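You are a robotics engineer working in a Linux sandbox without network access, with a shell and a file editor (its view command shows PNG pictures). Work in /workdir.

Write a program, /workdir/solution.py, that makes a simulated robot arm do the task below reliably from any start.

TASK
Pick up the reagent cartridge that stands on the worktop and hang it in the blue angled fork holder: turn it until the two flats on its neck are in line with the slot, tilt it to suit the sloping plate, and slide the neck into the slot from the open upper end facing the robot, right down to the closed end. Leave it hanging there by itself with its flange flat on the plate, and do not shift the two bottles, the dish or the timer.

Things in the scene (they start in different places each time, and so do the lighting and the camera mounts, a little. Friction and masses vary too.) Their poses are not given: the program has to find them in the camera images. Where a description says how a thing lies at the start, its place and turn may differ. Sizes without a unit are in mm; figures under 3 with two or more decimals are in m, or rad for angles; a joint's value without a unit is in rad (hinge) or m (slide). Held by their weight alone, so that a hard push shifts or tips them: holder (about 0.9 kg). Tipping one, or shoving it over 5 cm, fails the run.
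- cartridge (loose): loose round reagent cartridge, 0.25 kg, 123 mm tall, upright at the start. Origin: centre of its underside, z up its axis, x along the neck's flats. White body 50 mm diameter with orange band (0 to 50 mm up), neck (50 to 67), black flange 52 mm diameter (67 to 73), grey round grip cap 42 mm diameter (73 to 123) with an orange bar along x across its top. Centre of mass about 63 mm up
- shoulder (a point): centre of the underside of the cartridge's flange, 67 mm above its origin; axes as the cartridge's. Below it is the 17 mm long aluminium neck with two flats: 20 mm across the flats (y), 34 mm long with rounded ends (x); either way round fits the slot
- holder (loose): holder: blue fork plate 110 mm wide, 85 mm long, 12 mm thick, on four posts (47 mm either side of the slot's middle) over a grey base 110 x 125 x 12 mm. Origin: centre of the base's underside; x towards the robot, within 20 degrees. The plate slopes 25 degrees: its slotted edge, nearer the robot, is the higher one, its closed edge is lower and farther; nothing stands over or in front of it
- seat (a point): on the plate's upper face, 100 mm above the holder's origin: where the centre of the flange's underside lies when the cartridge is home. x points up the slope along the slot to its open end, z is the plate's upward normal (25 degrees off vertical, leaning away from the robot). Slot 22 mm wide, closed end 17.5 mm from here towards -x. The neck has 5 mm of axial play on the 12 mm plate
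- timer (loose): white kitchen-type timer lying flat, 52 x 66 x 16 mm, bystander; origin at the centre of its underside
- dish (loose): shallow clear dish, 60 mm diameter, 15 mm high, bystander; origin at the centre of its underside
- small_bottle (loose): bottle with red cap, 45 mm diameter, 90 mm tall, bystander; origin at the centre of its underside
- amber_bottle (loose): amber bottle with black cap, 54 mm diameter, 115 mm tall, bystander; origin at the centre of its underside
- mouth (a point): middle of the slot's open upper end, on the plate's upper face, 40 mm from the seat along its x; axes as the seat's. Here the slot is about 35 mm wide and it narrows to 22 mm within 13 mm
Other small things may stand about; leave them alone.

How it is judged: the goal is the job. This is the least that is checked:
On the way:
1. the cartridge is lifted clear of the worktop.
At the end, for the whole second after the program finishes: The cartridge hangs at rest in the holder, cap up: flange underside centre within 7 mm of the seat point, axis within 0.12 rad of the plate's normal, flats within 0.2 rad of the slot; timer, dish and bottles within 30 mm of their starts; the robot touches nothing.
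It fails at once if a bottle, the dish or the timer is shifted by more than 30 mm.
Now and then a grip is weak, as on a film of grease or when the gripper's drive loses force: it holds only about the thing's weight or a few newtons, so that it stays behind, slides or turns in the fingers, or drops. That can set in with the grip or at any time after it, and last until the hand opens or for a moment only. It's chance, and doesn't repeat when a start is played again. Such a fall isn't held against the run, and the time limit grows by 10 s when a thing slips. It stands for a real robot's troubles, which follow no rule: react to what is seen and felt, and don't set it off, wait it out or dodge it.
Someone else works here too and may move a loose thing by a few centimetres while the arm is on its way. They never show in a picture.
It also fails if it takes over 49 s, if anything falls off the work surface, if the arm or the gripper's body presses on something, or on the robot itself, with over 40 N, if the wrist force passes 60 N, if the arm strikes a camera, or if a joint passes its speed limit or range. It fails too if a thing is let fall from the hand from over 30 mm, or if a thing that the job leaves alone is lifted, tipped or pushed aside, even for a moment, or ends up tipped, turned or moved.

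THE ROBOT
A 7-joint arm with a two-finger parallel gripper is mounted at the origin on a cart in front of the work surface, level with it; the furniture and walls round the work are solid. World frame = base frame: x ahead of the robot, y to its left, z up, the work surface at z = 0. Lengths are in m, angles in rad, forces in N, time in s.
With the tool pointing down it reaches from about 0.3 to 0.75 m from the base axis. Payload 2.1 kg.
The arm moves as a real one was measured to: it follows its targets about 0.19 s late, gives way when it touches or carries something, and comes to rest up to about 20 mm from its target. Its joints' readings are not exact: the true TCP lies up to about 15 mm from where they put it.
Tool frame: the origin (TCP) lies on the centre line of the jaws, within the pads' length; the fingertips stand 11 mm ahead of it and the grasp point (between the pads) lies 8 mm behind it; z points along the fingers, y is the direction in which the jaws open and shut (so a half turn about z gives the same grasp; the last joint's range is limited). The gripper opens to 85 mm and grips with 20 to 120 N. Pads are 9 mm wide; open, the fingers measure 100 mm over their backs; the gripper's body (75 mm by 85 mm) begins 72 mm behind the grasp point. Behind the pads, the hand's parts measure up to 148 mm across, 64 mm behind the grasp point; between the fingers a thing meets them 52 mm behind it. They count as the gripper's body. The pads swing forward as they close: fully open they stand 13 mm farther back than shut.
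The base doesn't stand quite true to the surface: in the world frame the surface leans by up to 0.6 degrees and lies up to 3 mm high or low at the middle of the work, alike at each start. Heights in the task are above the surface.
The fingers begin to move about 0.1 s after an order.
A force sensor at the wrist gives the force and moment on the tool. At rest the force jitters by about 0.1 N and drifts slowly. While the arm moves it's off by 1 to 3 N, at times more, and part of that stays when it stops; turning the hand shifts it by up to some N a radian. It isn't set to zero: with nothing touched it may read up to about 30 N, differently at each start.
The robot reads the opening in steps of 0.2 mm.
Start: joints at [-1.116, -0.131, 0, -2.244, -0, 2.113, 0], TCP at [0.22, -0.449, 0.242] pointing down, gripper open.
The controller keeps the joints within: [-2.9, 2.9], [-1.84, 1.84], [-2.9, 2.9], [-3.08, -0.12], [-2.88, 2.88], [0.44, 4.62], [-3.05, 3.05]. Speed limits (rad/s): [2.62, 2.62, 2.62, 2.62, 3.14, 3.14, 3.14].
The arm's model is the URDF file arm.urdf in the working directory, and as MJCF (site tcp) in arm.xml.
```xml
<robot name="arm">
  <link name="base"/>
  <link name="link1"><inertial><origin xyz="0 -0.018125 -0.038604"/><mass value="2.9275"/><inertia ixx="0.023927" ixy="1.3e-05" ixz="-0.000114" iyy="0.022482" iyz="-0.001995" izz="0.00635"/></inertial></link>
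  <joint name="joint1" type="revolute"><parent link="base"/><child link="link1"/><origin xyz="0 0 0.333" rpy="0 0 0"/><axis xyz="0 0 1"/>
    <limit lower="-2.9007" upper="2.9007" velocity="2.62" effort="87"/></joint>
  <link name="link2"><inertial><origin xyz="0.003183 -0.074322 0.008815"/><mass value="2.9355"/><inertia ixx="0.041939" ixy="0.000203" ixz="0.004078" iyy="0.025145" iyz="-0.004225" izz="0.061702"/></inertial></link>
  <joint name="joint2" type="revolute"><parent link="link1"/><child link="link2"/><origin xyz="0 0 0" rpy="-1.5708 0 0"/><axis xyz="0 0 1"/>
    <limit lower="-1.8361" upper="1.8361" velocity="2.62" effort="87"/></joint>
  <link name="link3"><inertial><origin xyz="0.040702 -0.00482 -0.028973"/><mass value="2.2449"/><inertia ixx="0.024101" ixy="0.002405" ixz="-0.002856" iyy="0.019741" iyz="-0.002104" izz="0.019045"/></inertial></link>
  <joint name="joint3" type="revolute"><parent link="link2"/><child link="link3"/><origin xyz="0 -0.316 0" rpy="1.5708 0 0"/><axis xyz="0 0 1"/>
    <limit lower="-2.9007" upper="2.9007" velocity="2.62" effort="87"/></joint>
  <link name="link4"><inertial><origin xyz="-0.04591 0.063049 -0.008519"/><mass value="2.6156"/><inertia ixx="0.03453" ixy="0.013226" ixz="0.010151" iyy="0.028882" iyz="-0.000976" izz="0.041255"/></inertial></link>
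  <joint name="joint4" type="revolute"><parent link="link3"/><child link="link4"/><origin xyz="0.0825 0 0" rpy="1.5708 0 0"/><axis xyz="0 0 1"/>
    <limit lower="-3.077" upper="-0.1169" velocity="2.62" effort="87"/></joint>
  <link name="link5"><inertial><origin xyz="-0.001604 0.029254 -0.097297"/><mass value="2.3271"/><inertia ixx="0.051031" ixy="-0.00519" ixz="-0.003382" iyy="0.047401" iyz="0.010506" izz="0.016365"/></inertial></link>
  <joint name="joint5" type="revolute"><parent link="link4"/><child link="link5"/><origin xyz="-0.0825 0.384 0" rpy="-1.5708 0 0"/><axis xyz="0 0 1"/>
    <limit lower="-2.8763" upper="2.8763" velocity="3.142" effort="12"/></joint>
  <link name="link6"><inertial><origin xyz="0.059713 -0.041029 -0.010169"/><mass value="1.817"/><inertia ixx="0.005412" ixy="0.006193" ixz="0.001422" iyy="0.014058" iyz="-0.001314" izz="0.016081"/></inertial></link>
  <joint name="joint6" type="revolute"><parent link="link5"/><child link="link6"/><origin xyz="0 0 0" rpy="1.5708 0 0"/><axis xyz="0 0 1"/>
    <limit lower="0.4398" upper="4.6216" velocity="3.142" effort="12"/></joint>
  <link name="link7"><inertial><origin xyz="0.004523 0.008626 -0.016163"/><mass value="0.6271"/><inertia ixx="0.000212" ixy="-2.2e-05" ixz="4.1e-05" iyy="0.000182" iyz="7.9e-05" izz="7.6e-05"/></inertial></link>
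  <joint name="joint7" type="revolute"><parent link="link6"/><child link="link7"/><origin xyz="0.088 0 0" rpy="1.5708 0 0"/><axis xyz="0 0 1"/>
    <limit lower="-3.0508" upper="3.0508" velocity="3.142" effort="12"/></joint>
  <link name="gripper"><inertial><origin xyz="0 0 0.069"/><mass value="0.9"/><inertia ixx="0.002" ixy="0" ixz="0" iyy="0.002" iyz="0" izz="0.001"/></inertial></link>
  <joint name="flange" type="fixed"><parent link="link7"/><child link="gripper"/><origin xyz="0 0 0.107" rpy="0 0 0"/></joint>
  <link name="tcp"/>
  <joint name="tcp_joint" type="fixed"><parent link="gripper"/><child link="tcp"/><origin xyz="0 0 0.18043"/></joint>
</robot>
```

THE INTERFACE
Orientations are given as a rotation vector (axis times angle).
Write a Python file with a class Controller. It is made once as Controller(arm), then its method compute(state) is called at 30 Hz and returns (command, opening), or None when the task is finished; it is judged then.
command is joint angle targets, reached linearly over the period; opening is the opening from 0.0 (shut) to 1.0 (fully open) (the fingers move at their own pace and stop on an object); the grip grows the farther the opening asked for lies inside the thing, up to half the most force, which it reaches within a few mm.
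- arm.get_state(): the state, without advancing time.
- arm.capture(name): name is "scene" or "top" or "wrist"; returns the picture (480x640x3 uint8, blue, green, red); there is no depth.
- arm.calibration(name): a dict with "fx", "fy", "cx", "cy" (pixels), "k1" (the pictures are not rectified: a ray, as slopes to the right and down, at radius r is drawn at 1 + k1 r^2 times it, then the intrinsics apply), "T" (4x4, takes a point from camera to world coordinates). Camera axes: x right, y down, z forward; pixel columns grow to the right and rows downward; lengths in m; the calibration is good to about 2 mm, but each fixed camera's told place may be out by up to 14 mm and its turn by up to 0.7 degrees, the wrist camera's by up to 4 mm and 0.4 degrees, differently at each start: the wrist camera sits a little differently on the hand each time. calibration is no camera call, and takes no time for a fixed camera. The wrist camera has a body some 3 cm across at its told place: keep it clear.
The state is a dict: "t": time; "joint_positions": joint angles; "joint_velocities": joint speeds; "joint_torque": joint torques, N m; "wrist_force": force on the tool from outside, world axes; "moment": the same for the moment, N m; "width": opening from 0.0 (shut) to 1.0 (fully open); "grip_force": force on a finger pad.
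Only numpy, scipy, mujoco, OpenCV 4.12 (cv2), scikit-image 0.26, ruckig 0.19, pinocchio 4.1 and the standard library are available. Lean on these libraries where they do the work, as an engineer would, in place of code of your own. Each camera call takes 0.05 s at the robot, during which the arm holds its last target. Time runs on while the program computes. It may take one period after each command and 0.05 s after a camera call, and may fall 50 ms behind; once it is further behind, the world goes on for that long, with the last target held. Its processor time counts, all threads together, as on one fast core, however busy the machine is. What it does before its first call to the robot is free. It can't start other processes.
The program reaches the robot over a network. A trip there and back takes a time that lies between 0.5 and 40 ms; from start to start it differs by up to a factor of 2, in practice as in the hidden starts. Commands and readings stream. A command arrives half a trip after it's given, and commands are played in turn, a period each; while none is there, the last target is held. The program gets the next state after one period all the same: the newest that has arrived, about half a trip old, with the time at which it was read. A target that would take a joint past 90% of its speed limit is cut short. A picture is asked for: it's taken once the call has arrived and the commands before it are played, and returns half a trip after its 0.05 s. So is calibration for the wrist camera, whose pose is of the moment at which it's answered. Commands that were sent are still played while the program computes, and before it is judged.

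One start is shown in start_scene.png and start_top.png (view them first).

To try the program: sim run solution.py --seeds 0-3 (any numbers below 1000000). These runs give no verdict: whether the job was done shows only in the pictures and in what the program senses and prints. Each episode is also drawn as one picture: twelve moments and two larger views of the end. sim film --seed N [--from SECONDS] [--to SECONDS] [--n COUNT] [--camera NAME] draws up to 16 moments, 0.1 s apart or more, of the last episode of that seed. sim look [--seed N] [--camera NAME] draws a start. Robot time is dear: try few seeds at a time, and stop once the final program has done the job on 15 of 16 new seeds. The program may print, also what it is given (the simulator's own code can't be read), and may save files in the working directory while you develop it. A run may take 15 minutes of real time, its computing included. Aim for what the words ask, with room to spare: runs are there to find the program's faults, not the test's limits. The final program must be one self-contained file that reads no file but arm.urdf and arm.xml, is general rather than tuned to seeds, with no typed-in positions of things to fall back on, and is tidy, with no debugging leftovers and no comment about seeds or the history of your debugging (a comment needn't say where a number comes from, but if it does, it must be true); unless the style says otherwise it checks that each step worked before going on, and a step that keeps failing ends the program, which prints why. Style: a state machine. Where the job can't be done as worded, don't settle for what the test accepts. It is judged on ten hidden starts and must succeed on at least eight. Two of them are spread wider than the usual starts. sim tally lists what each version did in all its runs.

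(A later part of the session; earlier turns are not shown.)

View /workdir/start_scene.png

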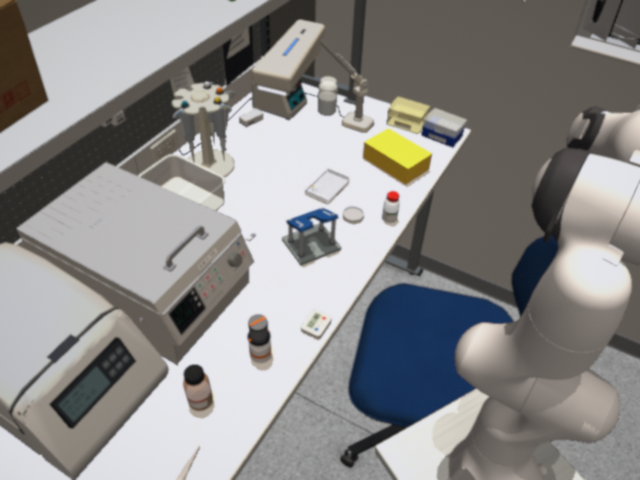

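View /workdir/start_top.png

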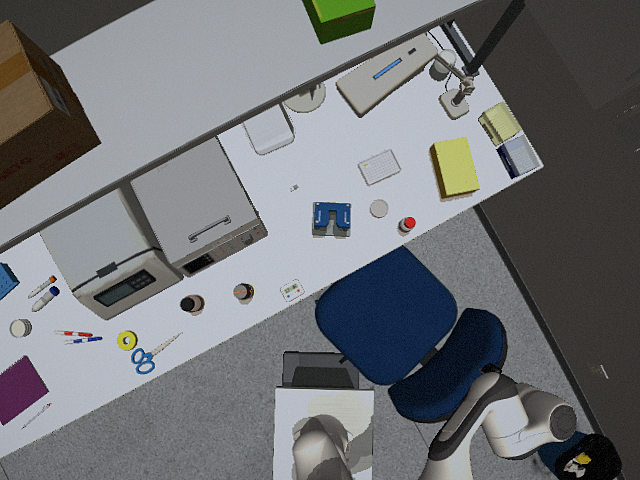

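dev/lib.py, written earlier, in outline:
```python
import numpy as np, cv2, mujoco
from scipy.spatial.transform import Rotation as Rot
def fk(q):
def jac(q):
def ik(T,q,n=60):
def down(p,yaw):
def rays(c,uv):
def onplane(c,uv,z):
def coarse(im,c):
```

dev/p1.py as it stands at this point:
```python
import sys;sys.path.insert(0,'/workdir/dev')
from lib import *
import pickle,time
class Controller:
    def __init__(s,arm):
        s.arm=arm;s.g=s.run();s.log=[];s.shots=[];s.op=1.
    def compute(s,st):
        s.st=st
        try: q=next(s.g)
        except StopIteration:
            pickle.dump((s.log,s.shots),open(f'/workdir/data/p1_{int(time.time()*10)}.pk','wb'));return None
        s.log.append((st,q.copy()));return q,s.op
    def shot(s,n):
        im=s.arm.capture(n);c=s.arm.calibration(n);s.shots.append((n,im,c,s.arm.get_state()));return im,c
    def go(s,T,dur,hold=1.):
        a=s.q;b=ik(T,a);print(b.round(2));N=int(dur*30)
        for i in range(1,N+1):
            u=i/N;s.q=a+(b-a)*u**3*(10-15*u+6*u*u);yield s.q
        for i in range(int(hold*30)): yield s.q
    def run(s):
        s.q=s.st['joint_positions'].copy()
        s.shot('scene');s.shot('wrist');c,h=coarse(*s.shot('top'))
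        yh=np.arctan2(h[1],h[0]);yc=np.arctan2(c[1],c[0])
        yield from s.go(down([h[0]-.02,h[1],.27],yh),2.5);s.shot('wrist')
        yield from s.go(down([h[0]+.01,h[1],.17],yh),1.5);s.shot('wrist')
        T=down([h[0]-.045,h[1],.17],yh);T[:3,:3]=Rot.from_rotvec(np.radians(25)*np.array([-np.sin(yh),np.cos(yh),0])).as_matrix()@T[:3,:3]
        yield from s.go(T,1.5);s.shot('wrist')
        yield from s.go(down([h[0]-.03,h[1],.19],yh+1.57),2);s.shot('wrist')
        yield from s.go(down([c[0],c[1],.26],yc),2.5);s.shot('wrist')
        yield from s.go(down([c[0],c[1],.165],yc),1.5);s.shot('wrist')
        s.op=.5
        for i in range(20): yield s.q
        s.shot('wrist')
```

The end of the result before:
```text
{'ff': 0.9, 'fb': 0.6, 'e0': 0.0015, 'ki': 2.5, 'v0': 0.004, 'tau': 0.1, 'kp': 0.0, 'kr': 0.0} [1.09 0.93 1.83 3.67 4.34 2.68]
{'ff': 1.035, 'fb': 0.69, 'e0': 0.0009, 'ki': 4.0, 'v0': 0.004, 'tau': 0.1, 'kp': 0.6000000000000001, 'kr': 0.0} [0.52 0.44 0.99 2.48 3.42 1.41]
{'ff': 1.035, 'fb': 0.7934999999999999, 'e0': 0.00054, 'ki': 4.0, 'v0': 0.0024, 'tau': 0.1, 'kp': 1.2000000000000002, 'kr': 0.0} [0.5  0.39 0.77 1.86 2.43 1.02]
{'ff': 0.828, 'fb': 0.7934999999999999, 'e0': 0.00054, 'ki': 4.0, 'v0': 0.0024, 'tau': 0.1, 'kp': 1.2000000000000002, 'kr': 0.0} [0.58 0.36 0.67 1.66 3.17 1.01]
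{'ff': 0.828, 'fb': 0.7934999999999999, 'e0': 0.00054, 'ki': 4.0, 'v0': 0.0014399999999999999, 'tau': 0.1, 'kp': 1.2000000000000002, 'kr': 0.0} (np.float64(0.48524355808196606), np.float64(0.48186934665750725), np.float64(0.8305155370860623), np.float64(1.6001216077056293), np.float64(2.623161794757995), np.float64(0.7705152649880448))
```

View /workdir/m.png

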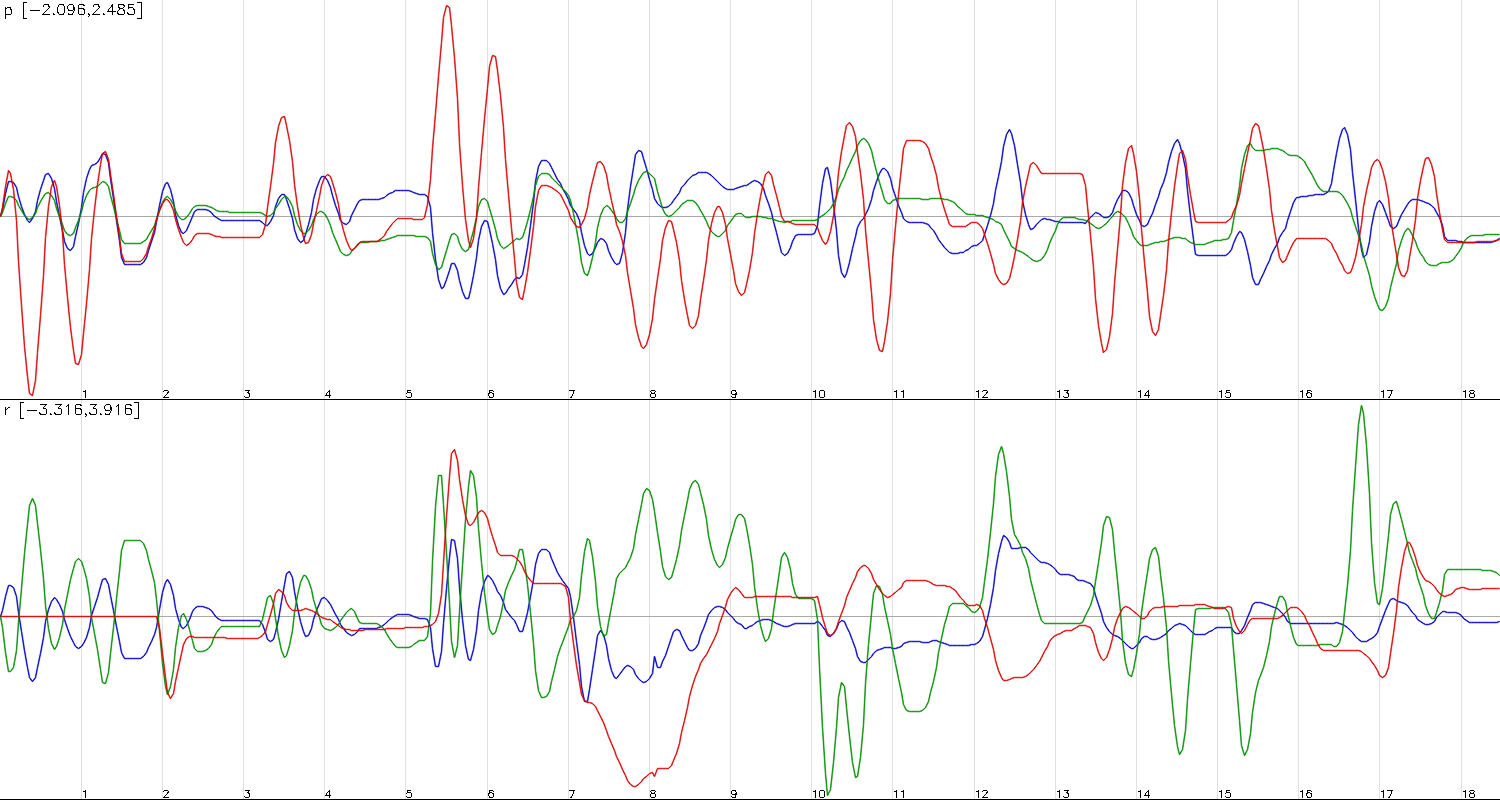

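```bash
cd /workdir; python - <<'E'
import sys;sys.path.insert(0,'dev')
from lib import *
import pickle,glob
rows=[];r2=[]
for f in sorted(glob.glob('data/p1*')):
    log,sh=pickle.load(open(f,'rb'));w=[s for s in sh if s[0]=='wrist']
    z=lambda a,k:cv2.resize(a,None,fx=k,fy=k,interpolation=cv2.INTER_NEAREST)
    g=lambda a:(255*(a/255.)**.6).astype(np.uint8)
    rows.append(g(np.hstack([z(w[0][1][300:420,100:220],6),z(w[0][1][300:420,390:510],6)])))
    r2.append(g(z(w[6][1][200:350,205:325] if not r2 else w[6][1][200:350,245:365],6)))
cv2.imwrite('m0.png',np.vstack(rows));cv2.imwrite('m1.png',np.hstack(r2))
E
```

View /workdir/m0.png

View /workdir/m1.png

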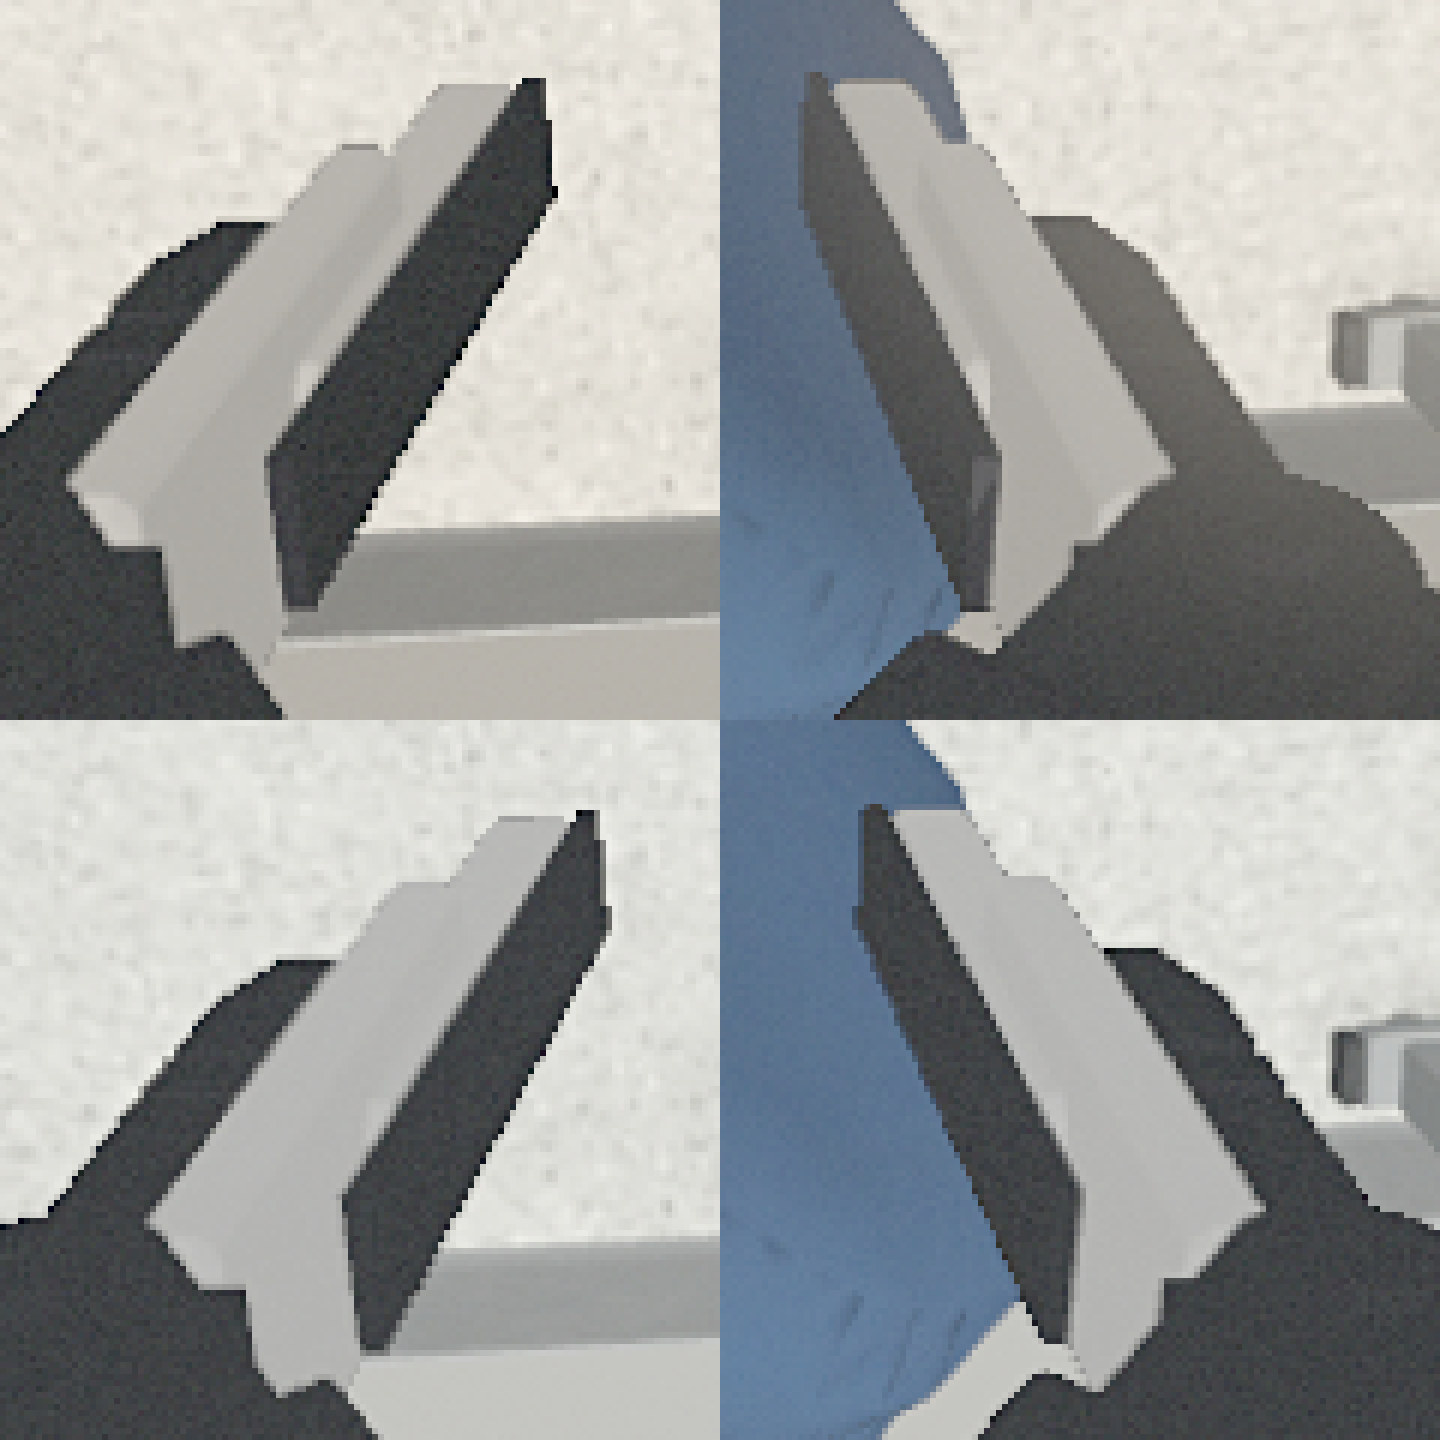

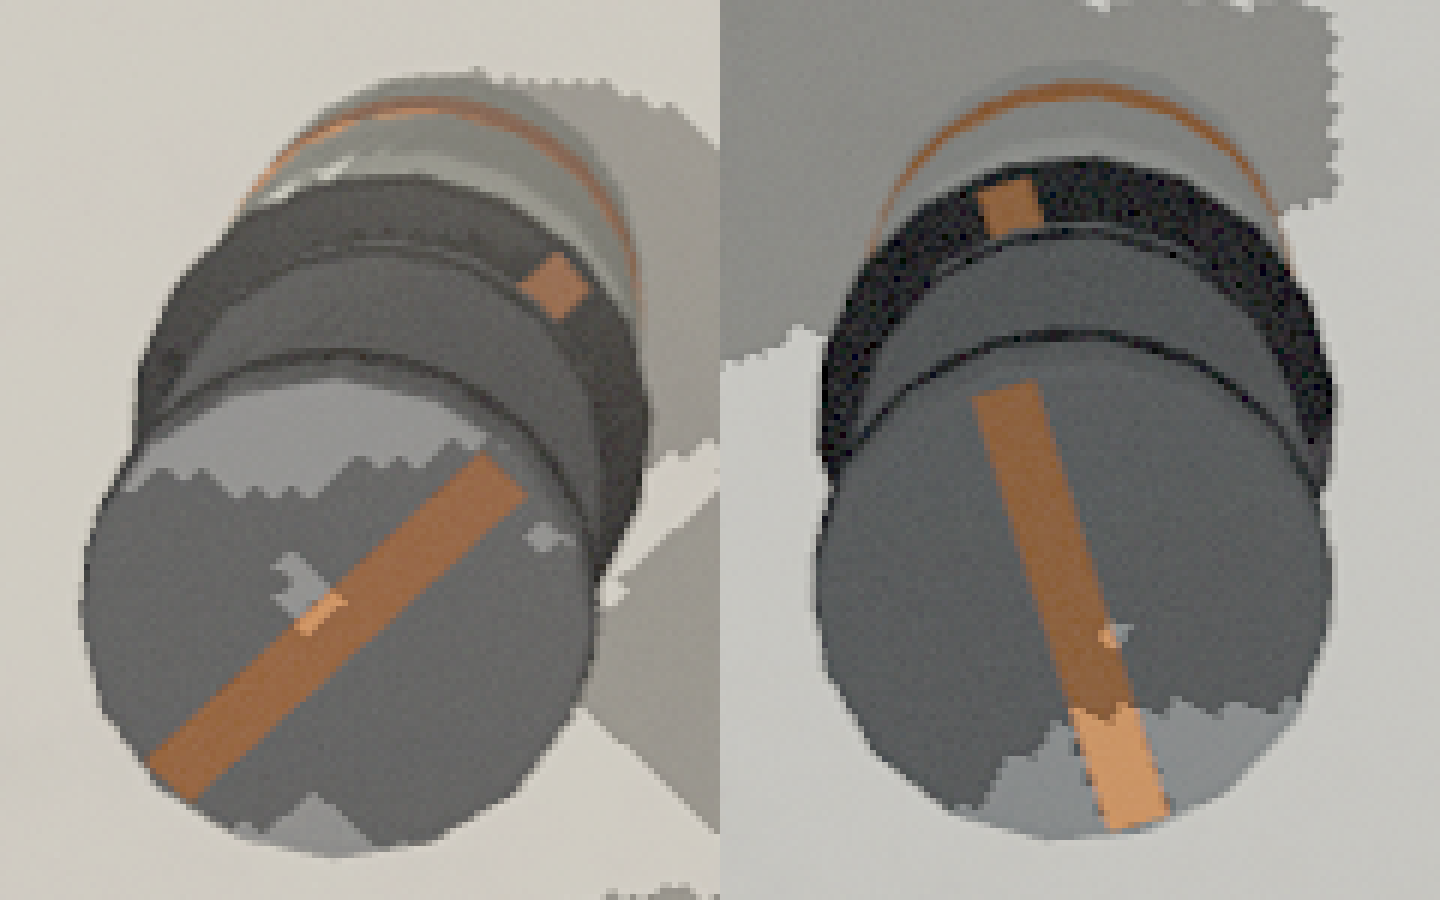

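```bash
cd /workdir; cat > dev/part_vis.py <<'E'
# ---------------------------------------------------------------- pictures and edge fitting

BLUE, ORANGE, DARK, CONTRAST = range(4)     # what lies on the inner side of a model edge


def blueness(bgr):
    return (bgr[..., 0] - bgr[..., 2]) / (bgr.sum(-1) + 20)


def orangeness(bgr):
    return -blueness(bgr)


class View:
    """A picture with its camera. `T` places the camera in the frame the fits work in."""

    def __init__(self, image, calibration, T=None):
        self.image = image.astype(np.float32)
        self.focal = np.array([calibration["fx"], calibration["fy"]])
        self.centre = np.array([calibration["cx"], calibration["cy"]])
        self.k1 = calibration["k1"]
        self.T = np.array(calibration["T"]) if T is None else T

    def project(self, points):
        local = (points - self.T[:3, 3]) @ self.T[:3, :3]
        slope = np.clip(local[..., :2] / np.maximum(local[..., 2:], 1e-3), -1.5, 1.5)
        return slope * (1 + self.k1 * (slope ** 2).sum(-1, keepdims=True)) * self.focal + self.centre

    def on_plane(self, pixels, point, normal):
        """Where the pixels' rays meet a plane."""
        drawn = (np.asarray(pixels, float) - self.centre) / self.focal
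        slope = drawn
        for _ in range(6):
            slope = drawn / (1 + self.k1 * (slope ** 2).sum(-1, keepdims=True))
        rays = np.c_[slope, np.ones(len(slope))] @ self.T[:3, :3].T
        eye = self.T[:3, 3]
        return eye + rays * ((point - eye) @ normal / (rays @ normal))[:, None]

    def contains(self, pixels, margin=4):
        return ((pixels > margin) & (pixels < np.array(self.image.shape[1::-1]) - 1 - margin)).all(-1)

    def colours(self, pixels):
        """Interpolated colours at an (n, m, 2) array of pixels."""
        return cv2.remap(self.image, pixels.astype(np.float32), None, cv2.INTER_LINEAR,
                         borderMode=cv2.BORDER_REPLICATE)

    def find_edges(self, pixels, normals, kinds, reach):
        """Search along each normal for its kind of edge: (offsets in pixels, found)."""
        steps = np.arange(-reach - 3, reach + 3.1, 0.5)
        along = normals[:, ::-1] * [1, -1]
        lines = pixels[:, None] + steps[:, None] * normals[:, None]
        profile = sum(self.colours(lines + k * along[:, None]) for k in (-1, 0, 1)) / 3
        blue, light = blueness(profile), np.log(profile.sum(-1) + 40)
        blue_drop, light_rise = blue[:, :-4] - blue[:, 4:], light[:, 4:] - light[:, :-4]
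        strength = np.choose(kinds[:, None], [blue_drop / 0.07, -blue_drop / 0.07, light_rise / 0.2,
                                              np.hypot(blue_drop / 0.07, light_rise / 0.2)])[:, 4:-4]
        nearness = 1 - 0.5 * (steps[6:-6] / reach) ** 2
        best = np.argmax(strength * nearness, axis=1)
        rows = np.arange(len(pixels))
        found = strength[rows, best] > 1

        # The edge lies at the centroid of the colour change around the best step.
        window = profile[rows[:, None], best[:, None] + np.arange(2, 11)]
        change = np.einsum("nkc,nc->nk", np.diff(window, axis=1), window[:, -2] - window[:, 1])
        change = np.maximum(change, 0) + 1e-6
        return steps[6:-6][best] + change @ np.arange(-1.75, 2, 0.5) / change.sum(1), found


def line(a, b, outward, kind, spacing=0.002):
    """Edge samples, one row each: point, tangent, outward direction, kind."""
    a, b = np.array(a, float), np.array(b, float)
    length = np.linalg.norm(b - a)
    count = max(2, round(length / spacing))
    points = a + np.outer((np.arange(count) + 1) / (count + 1), b - a)
    return np.c_[points, np.tile(np.r_[(b - a) / length, outward, kind], (count, 1))]


def rectangle(x0, x1, y0, y1, z, sign, kind):
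    """A rectangle's edges, with `kind` inside it (sign 1) or outside it (sign -1)."""
    return np.vstack([line((x0, y0, z), (x1, y0, z), (0, -sign, 0), kind),
                      line((x0, y1, z), (x1, y1, z), (0, sign, 0), kind),
                      line((x0, y0, z), (x0, y1, z), (-sign, 0, 0), kind, 0.0012),
                      line((x1, y0, z), (x1, y1, z), (sign, 0, 0), kind, 0.0012)])


def arc(centre, radius, angles, sign, kind):
    radial = np.c_[np.cos(angles), np.sin(angles), np.zeros(len(angles))]
    return np.c_[centre + radius * radial, np.cross((0, 0, 1), radial), sign * radial, np.full(len(angles), kind)]


def behind_cylinder(points, eye, radius, z0, z1):
    """Which points an upright cylinder about the z axis hides from an eye above it."""
    rays = eye - points
    rise = np.maximum(rays[:, 2], 1e-6)
    enter, leave = (np.clip((z - points[:, 2]) / rise, 0, 1) for z in (z0, z1))
    nearest = np.clip(-(points[:, :2] * rays[:, :2]).sum(1) / (rays[:, :2] ** 2).sum(1), enter, leave)
    return (leave > enter) & (np.linalg.norm(points[:, :2] + nearest[:, None] * rays[:, :2], axis=1) < radius)


Fit = namedtuple("Fit", "T support count")      # support: share of the visible edge samples matched


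def fit_edges(view, model, start, spread, reaches, hidden=None):
    """Refine an object's pose by matching its model's edges in the picture.

    model(eye) gives the edge samples seen from an eye in the object's frame. spread is how far
    `start` may be off along and about the object's axes. hidden(points) tells what others cover.
    """
    T = start.copy()
    prior = 1 / np.asarray(spread, float) ** 2
    support, count = 0.0, 0
    for reach in reaches:
        edges = model(apply(inverse(T), view.T[:3, 3]))
        points = apply(T, edges[:, :3])
        keep = view.contains(view.project(points))
        if hidden is not None:
            keep &= ~hidden(points)
        edges, points = edges[keep], points[keep]
        count = len(edges)
        if count < 12:
            return Fit(T, 0.0, count)
        pixels = view.project(points)
        tangent, outward = (view.project(points + 1e-4 * edges[:, k:k + 3] @ T[:3, :3].T) - pixels for k in (3, 6))
        normals = tangent[:, ::-1] * [1, -1] / np.linalg.norm(tangent, axis=1, keepdims=True)
        normals *= np.where((normals * outward).sum(1, keepdims=True) < 0, -1, 1)
        offsets, found = view.find_edges(pixels, normals, edges[:, 9].astype(int), reach)

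        nudges = np.stack([apply(T @ pose(d[:3], d[3:]), edges[:, :3]) for d in 1e-5 * np.eye(6)])
        J = ((view.project(nudges) - pixels) * normals).sum(-1).T / 1e-5
        moved = inverse(start) @ T
        moved = np.r_[moved[:3, 3], rotvec(moved)]
        step = np.zeros(6)
        for scale in np.geomspace(reach, max(0.4, reach / 8), 6):
            weight = found / (1 + ((offsets - J @ step) / scale) ** 2) ** 2 / max(1.0, scale) ** 2
            step = np.linalg.solve(J.T @ (weight[:, None] * J) + np.diag(prior),
                                   J.T @ (weight * offsets) - prior * moved)
        T = T @ pose(step[:3], step[3:])
        support = np.mean(found & (np.abs(offsets - J @ step) < 1.0))
        DBG[:] = [edges, pixels, normals, offsets, found, offsets - J @ step, J]
    return Fit(T, support, count)


# ---------------------------------------------------------------- what the things look like
DBG=[]
G=dict(sx0=-.019,sx1=.025,sy=.038,sw=.002,sz=0.0002,cx0=-.037,cx1=.027,cy=.047,cr=.0047,cz=.001,ch=.0004,
       bl=.020,bw=.0025,bz=.1233,cap=.021,capz=.1225,fl=.026,flz0=.067,flz1=.073,band=.0251,band0=.01,band1=.02,m0=.0215,m1=.0255,mw=.0025,mz=.0733,
       py=.0425,pt=.002,px=.0045,pz0=-.040,pz1=-.002)

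def plate_edges(eye):
    """The fork plate's outline, stripes and screw heads, in the seat's frame."""
    parts = []
    outline = [(-0.045, -0.055), (-0.045, 0.055), (0.040, 0.055), (0.040, 0.021), None,
               (0.025, 0.011), (-0.0175, 0.011), (-0.0175, -0.011), (0.025, -0.011), None,
               (0.040, -0.021), (0.040, -0.055), (-0.045, -0.055)]
    for a, b in zip(outline, outline[1:]):
        if a and b:
            a, b = np.array(a), np.array(b)
            outward = np.array([a[1] - b[1], b[0] - a[0]]) / np.linalg.norm(b - a)
            z = -PLATE_THICKNESS + G['ch'] if (eye[:2] - a) @ outward > 0 else -G['ch']
            parts.append(line((*a, z), (*b, z), (*outward, 0), BLUE, 0.003))
    ring = np.linspace(0, 2 * np.pi, 12, endpoint=False)
    for side in (-1, 1):
        y = side * G['sy']
        parts.append(rectangle(G['sx0'], G['sx1'], y - G['sw'], y + G['sw'], G['sz'], -1, BLUE))
        parts += [arc((x, side * G['cy'], G['cz']), G['cr'], ring, -1, BLUE) for x in (G['cx0'], G['cx1'])]
    return np.vstack(parts)


def cartridge_edges(eye):
    """The cartridge's bar, cap, flange and band, as seen from above its cap."""
    facing = heading(eye)
    half = np.arccos(min(1.0, FLANGE_RADIUS / max(np.hypot(*eye[:2]), 1e-6)))
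    near = facing + half * np.linspace(-0.95, 0.95, 30)
    far = facing + np.pi + (np.pi - half) * np.linspace(-0.95, 0.95, 44)
    top = np.vstack([rectangle(-G['bl'], G['bl'], -G['bw'], G['bw'], G['bz'], 1, ORANGE),
                     arc((0, 0, G['capz']), G['cap'], far, 1, CONTRAST)])
    flange = np.vstack([arc((0, 0, G['flz0']), G['fl'], near, 1, DARK), arc((0, 0, G['flz1']), G['fl'], far, 1, DARK),
                        rectangle(G['m0'], G['m1'], -G['mw'], G['mw'], G['mz'], 1, ORANGE),
                        rectangle(-G['m1'], -G['m0'], -G['mw'], G['mw'], G['mz'], 1, ORANGE)])
    band = np.vstack([arc((0, 0, G['band0']), G['band'], near[5:-5], 1, ORANGE),
                      arc((0, 0, G['band1']), G['band'], near[5:-5], -1, ORANGE)])
    flange = flange[~behind_cylinder(flange[:, :3], eye, CAP_RADIUS + 0.0003, 0.075, HEIGHT)]
    band = band[~behind_cylinder(band[:, :3], eye, FLANGE_RADIUS + 0.001, SHOULDER, HEIGHT - 0.05)]
    return np.vstack([top, flange, band])


def pad_edges(eye):
    """The outlines of both finger pads, fully open, in the tool frame."""
    parts = []
    for side in (-1, 1):
        inner, outer, x, base, tip = side * G['py'], side * (G['py'] + G['pt']), G['px'], G['pz0'], G['pz1']
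        parts += [line((x, inner, base), (x, inner, tip), (1, 0, 0), DARK),
                  line((-x, outer, base), (-x, outer, tip), (0, side, 0), DARK),
                  line((-x, inner, tip), (x, inner, tip), (0, 0, 1), DARK, 0.001),
                  line((-x, outer, base), (x, outer, base), (0, side, 0), DARK, 0.001),
                  line((-x, inner, tip), (-x, outer, tip), (0, 0, 1), DARK, 0.001)]
    return np.vstack(parts)


def behind_fingers(points, eye, half_gap):
    """Which points (tool frame) the hand may hide from the wrist camera."""
    covered = np.zeros(len(points), bool)
    for x in (-0.006, 0.005):
        share = (x - eye[0]) / np.maximum(points[:, 0] - eye[0], 1e-6)
        _, y, z = (eye + share[:, None] * (points - eye)).T
        tip = 0.012 - 0.013 * (half_gap / 0.0425) ** 2
        covered |= (share < 1) & (z < tip) & ((np.abs(y) > half_gap - 0.001) | (z < -0.04))
    return covered
E
cat > dev/vlib.py <<'E'
import sys;sys.path.insert(0,'/workdir/dev')
from lib import *
from collections import deque,namedtuple
from scipy.spatial.transform import Rotation
import pickle,glob,time
np.set_printoptions(precision=2,suppress=True,linewidth=170)
DT=1/30;PLATE_THICKNESS=.012;FLANGE_RADIUS=.026;CAP_RADIUS=.021;HEIGHT=.123;SHOULDER=.067;SLOPE=np.radians(25)
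exec(open('/workdir/dev/part_arm.py').read());exec(open('/workdir/dev/part_vis.py').read())
def overlay(view,k=4,size=260):
    e,p,n,o,f,r,J=DBG;c=((p.min(0)+p.max(0))/2-size/2).astype(int);c=np.clip(c,0,[640-size,480-size])
    im=cv2.resize((255*(view.image[c[1]:c[1]+size,c[0]:c[0]+size]/255)**.65).astype(np.uint8),None,fx=k,fy=k,interpolation=cv2.INTER_CUBIC)
    for a,b,ok,rr,oo in zip(p,n,f,r,o):
        m=a+b*(oo-rr);cv2.circle(im,tuple(((m-c+.5)*k).astype(int).tolist()),2 if k>2 else 1,(0,255,0) if ok and abs(rr)<1 else (0,0,255) if ok else (255,0,255),-1)
    return im
def fmt(T): return np.r_[T[:3,3]*1e3,np.degrees(rotvec(T))]
E
cat > dev/c1.py <<'E'
exec(open('dev/vlib.py').read())
ims=[];ims2=[]
for k,f in enumerate(sorted(glob.glob('data/p1*'))):
    log,sh=pickle.load(open(f,'rb'));w=[s for s in sh if s[0]=='wrist']
    c,h=coarse(sh[2][1],sh[2][2])
    X=inverse(fk(w[0][3]['joint_positions']))@w[0][2]['T']
    for s in w[:7]:
        v=View(s[1],s[2],X);r=fit_edges(v,pad_edges,np.eye(4),[.004]*3+[.004]*3,(14,8,4,2));print('pad',fmt(r.T),r.support)
    ims2.append(overlay(v,3,400))
    X=inverse(r.T)@X
    for i in (1,2,4):
        s=w[i];H=fk(s[3]['joint_positions']);v=View(s[1],s[2],X)
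        best=None
        for dx in (-.015,0,.015):
          for dy in (-.015,0,.015):
           for a in (-.25,0,.25):
            T0=inverse(H)@pose(h+[dx,dy,0],(0,0,heading(h)+np.pi+a))@pose(rotvec=(0,-SLOPE,0))
            r=fit_edges(v,plate_edges,T0,[.03]*3+[.03,.03,.3],(16,12,8,4,2),lambda p:behind_fingers(p,X[:3,3],.0425))
            if best is None or r.support>best.support: best=r
        t=time.time();r=fit_edges(v,plate_edges,best.T,[.03]*3+[.1,.1,.3],(4,2,2),lambda p:behind_fingers(p,X[:3,3],.0425));print(fmt(H@r.T),r.support,time.time()-t)
        if i>1: ims.append(overlay(v,3))
    for i in (5,6):
        s=w[i];H=fk(s[3]['joint_positions']);v=View(s[1],s[2],H@X)
        m=(orangeness(v.image)>.22).astype(np.uint8);n,l,st,ce=cv2.connectedComponentsWithStats(m)
        best=None
        for j in range(1,n):
            if st[j,4]<60: continue
            P=v.on_plane(np.argwhere(l==j)[:,::-1],np.array([0,0,.123]),np.array([0,0,1.]));cc=P.mean(0)
            if np.linalg.norm(cc-c)>.05: continue
            ev,U=np.linalg.eigh(np.cov(P[:,:2].T))
            r=fit_edges(v,cartridge_edges,pose(cc-[0,0,.123],(0,0,heading(U[:,1]))),[.02]*3+[.02,.02,.3],(8,5,3,2))
            if best is None or r.support>best.support: best=r;o=overlay(v,6,130)
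        print('cart',fmt(best.T),best.support)
    ims.append(o)
cv2.imwrite('m0.png',np.hstack([np.vstack(ims[:3]),np.vstack(ims[3:])]));cv2.imwrite('m1.png',np.vstack([i[450:1000] for i in ims2]))
E
python dev/c1.py
```

View /workdir/m0.png

View /workdir/m1.png

```text
[(np.int32(37), array([0.35, 0.36, 0.12]))]
[(np.int32(777), array([0.51, 0.13, 0.1 ]))]
pad [ 1.19  1.78 -2.14 -0.04  0.02 -0.04] 0.5603448275862069
pad [ 1.28  1.77 -2.22  0.02  0.01  0.01] 0.5517241379310345
pad [ 1.17  1.73 -2.29 -0.01  0.03 -0.03] 0.5431034482758621
pad [ 1.16  1.74 -2.14 -0.06  0.02 -0.05] 0.5431034482758621
pad [ 1.1   1.73 -2.2  -0.05  0.02 -0.03] 0.5431034482758621
pad [ 1.16  1.73 -2.22 -0.03  0.03 -0.04] 0.5344827586206896
pad [ 1.13  1.74 -2.15 -0.05  0.02 -0.04] 0.5344827586206896
[ 529.88  108.92  107.97  -31.74   -7.34 -160.34] 0.5805369127516778 0.013329029083251953
[ 527.86  111.38  107.1   -31.64   -7.17 -160.11] 0.5236363636363637 0.012248992919921875
[ 527.35  111.46  108.28  -31.39   -6.4  -160.07] 0.5234899328859061 0.011986255645751953
cart [374.29 346.31  -0.24  -2.45   0.35 179.5 ] 0.8936170212765957
cart [372.49 347.89   2.85  -3.87  -0.23 179.79] 0.9042553191489362
[(np.int32(30), array([0.45, 0.21, 0.12]))]
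[(np.int32(745), array([ 0.63, -0.04,  0.1 ]))]
pad [ 2.25 -1.93 -2.55  0.03 -0.02  0.06] 0.5086206896551724
pad [ 2.28 -1.98 -2.78  0.06 -0.02  0.09] 0.5431034482758621
pad [ 2.3  -1.99 -2.8   0.08 -0.    0.1 ] 0.5344827586206896
pad [ 2.33 -2.   -2.82  0.08 -0.    0.1 ] 0.5344827586206896
pad [ 2.3  -1.98 -2.83  0.07 -0.    0.1 ] 0.5344827586206896
pad [ 2.31 -1.98 -2.8   0.06 -0.01  0.09] 0.5172413793103449
pad [ 2.28 -1.97 -2.78  0.07 -0.01  0.08] 0.5258620689655172
[633.17 -45.63 108.44  30.57  -3.71 156.93] 0.5771812080536913 0.010185480117797852
[631.64 -41.9  108.25  30.58  -3.85 157.21] 0.5436241610738255 0.015819311141967773
[631.57 -44.62 117.03  35.23  -6.81 156.69] 0.4612676056338028 0.014998197555541992
cart [ 459.17  197.41    0.95    1.83   -2.   -138.91] 0.9
cart [ 457.3   200.68    3.37    2.78   -1.67 -138.65] 0.9468085106382979
```

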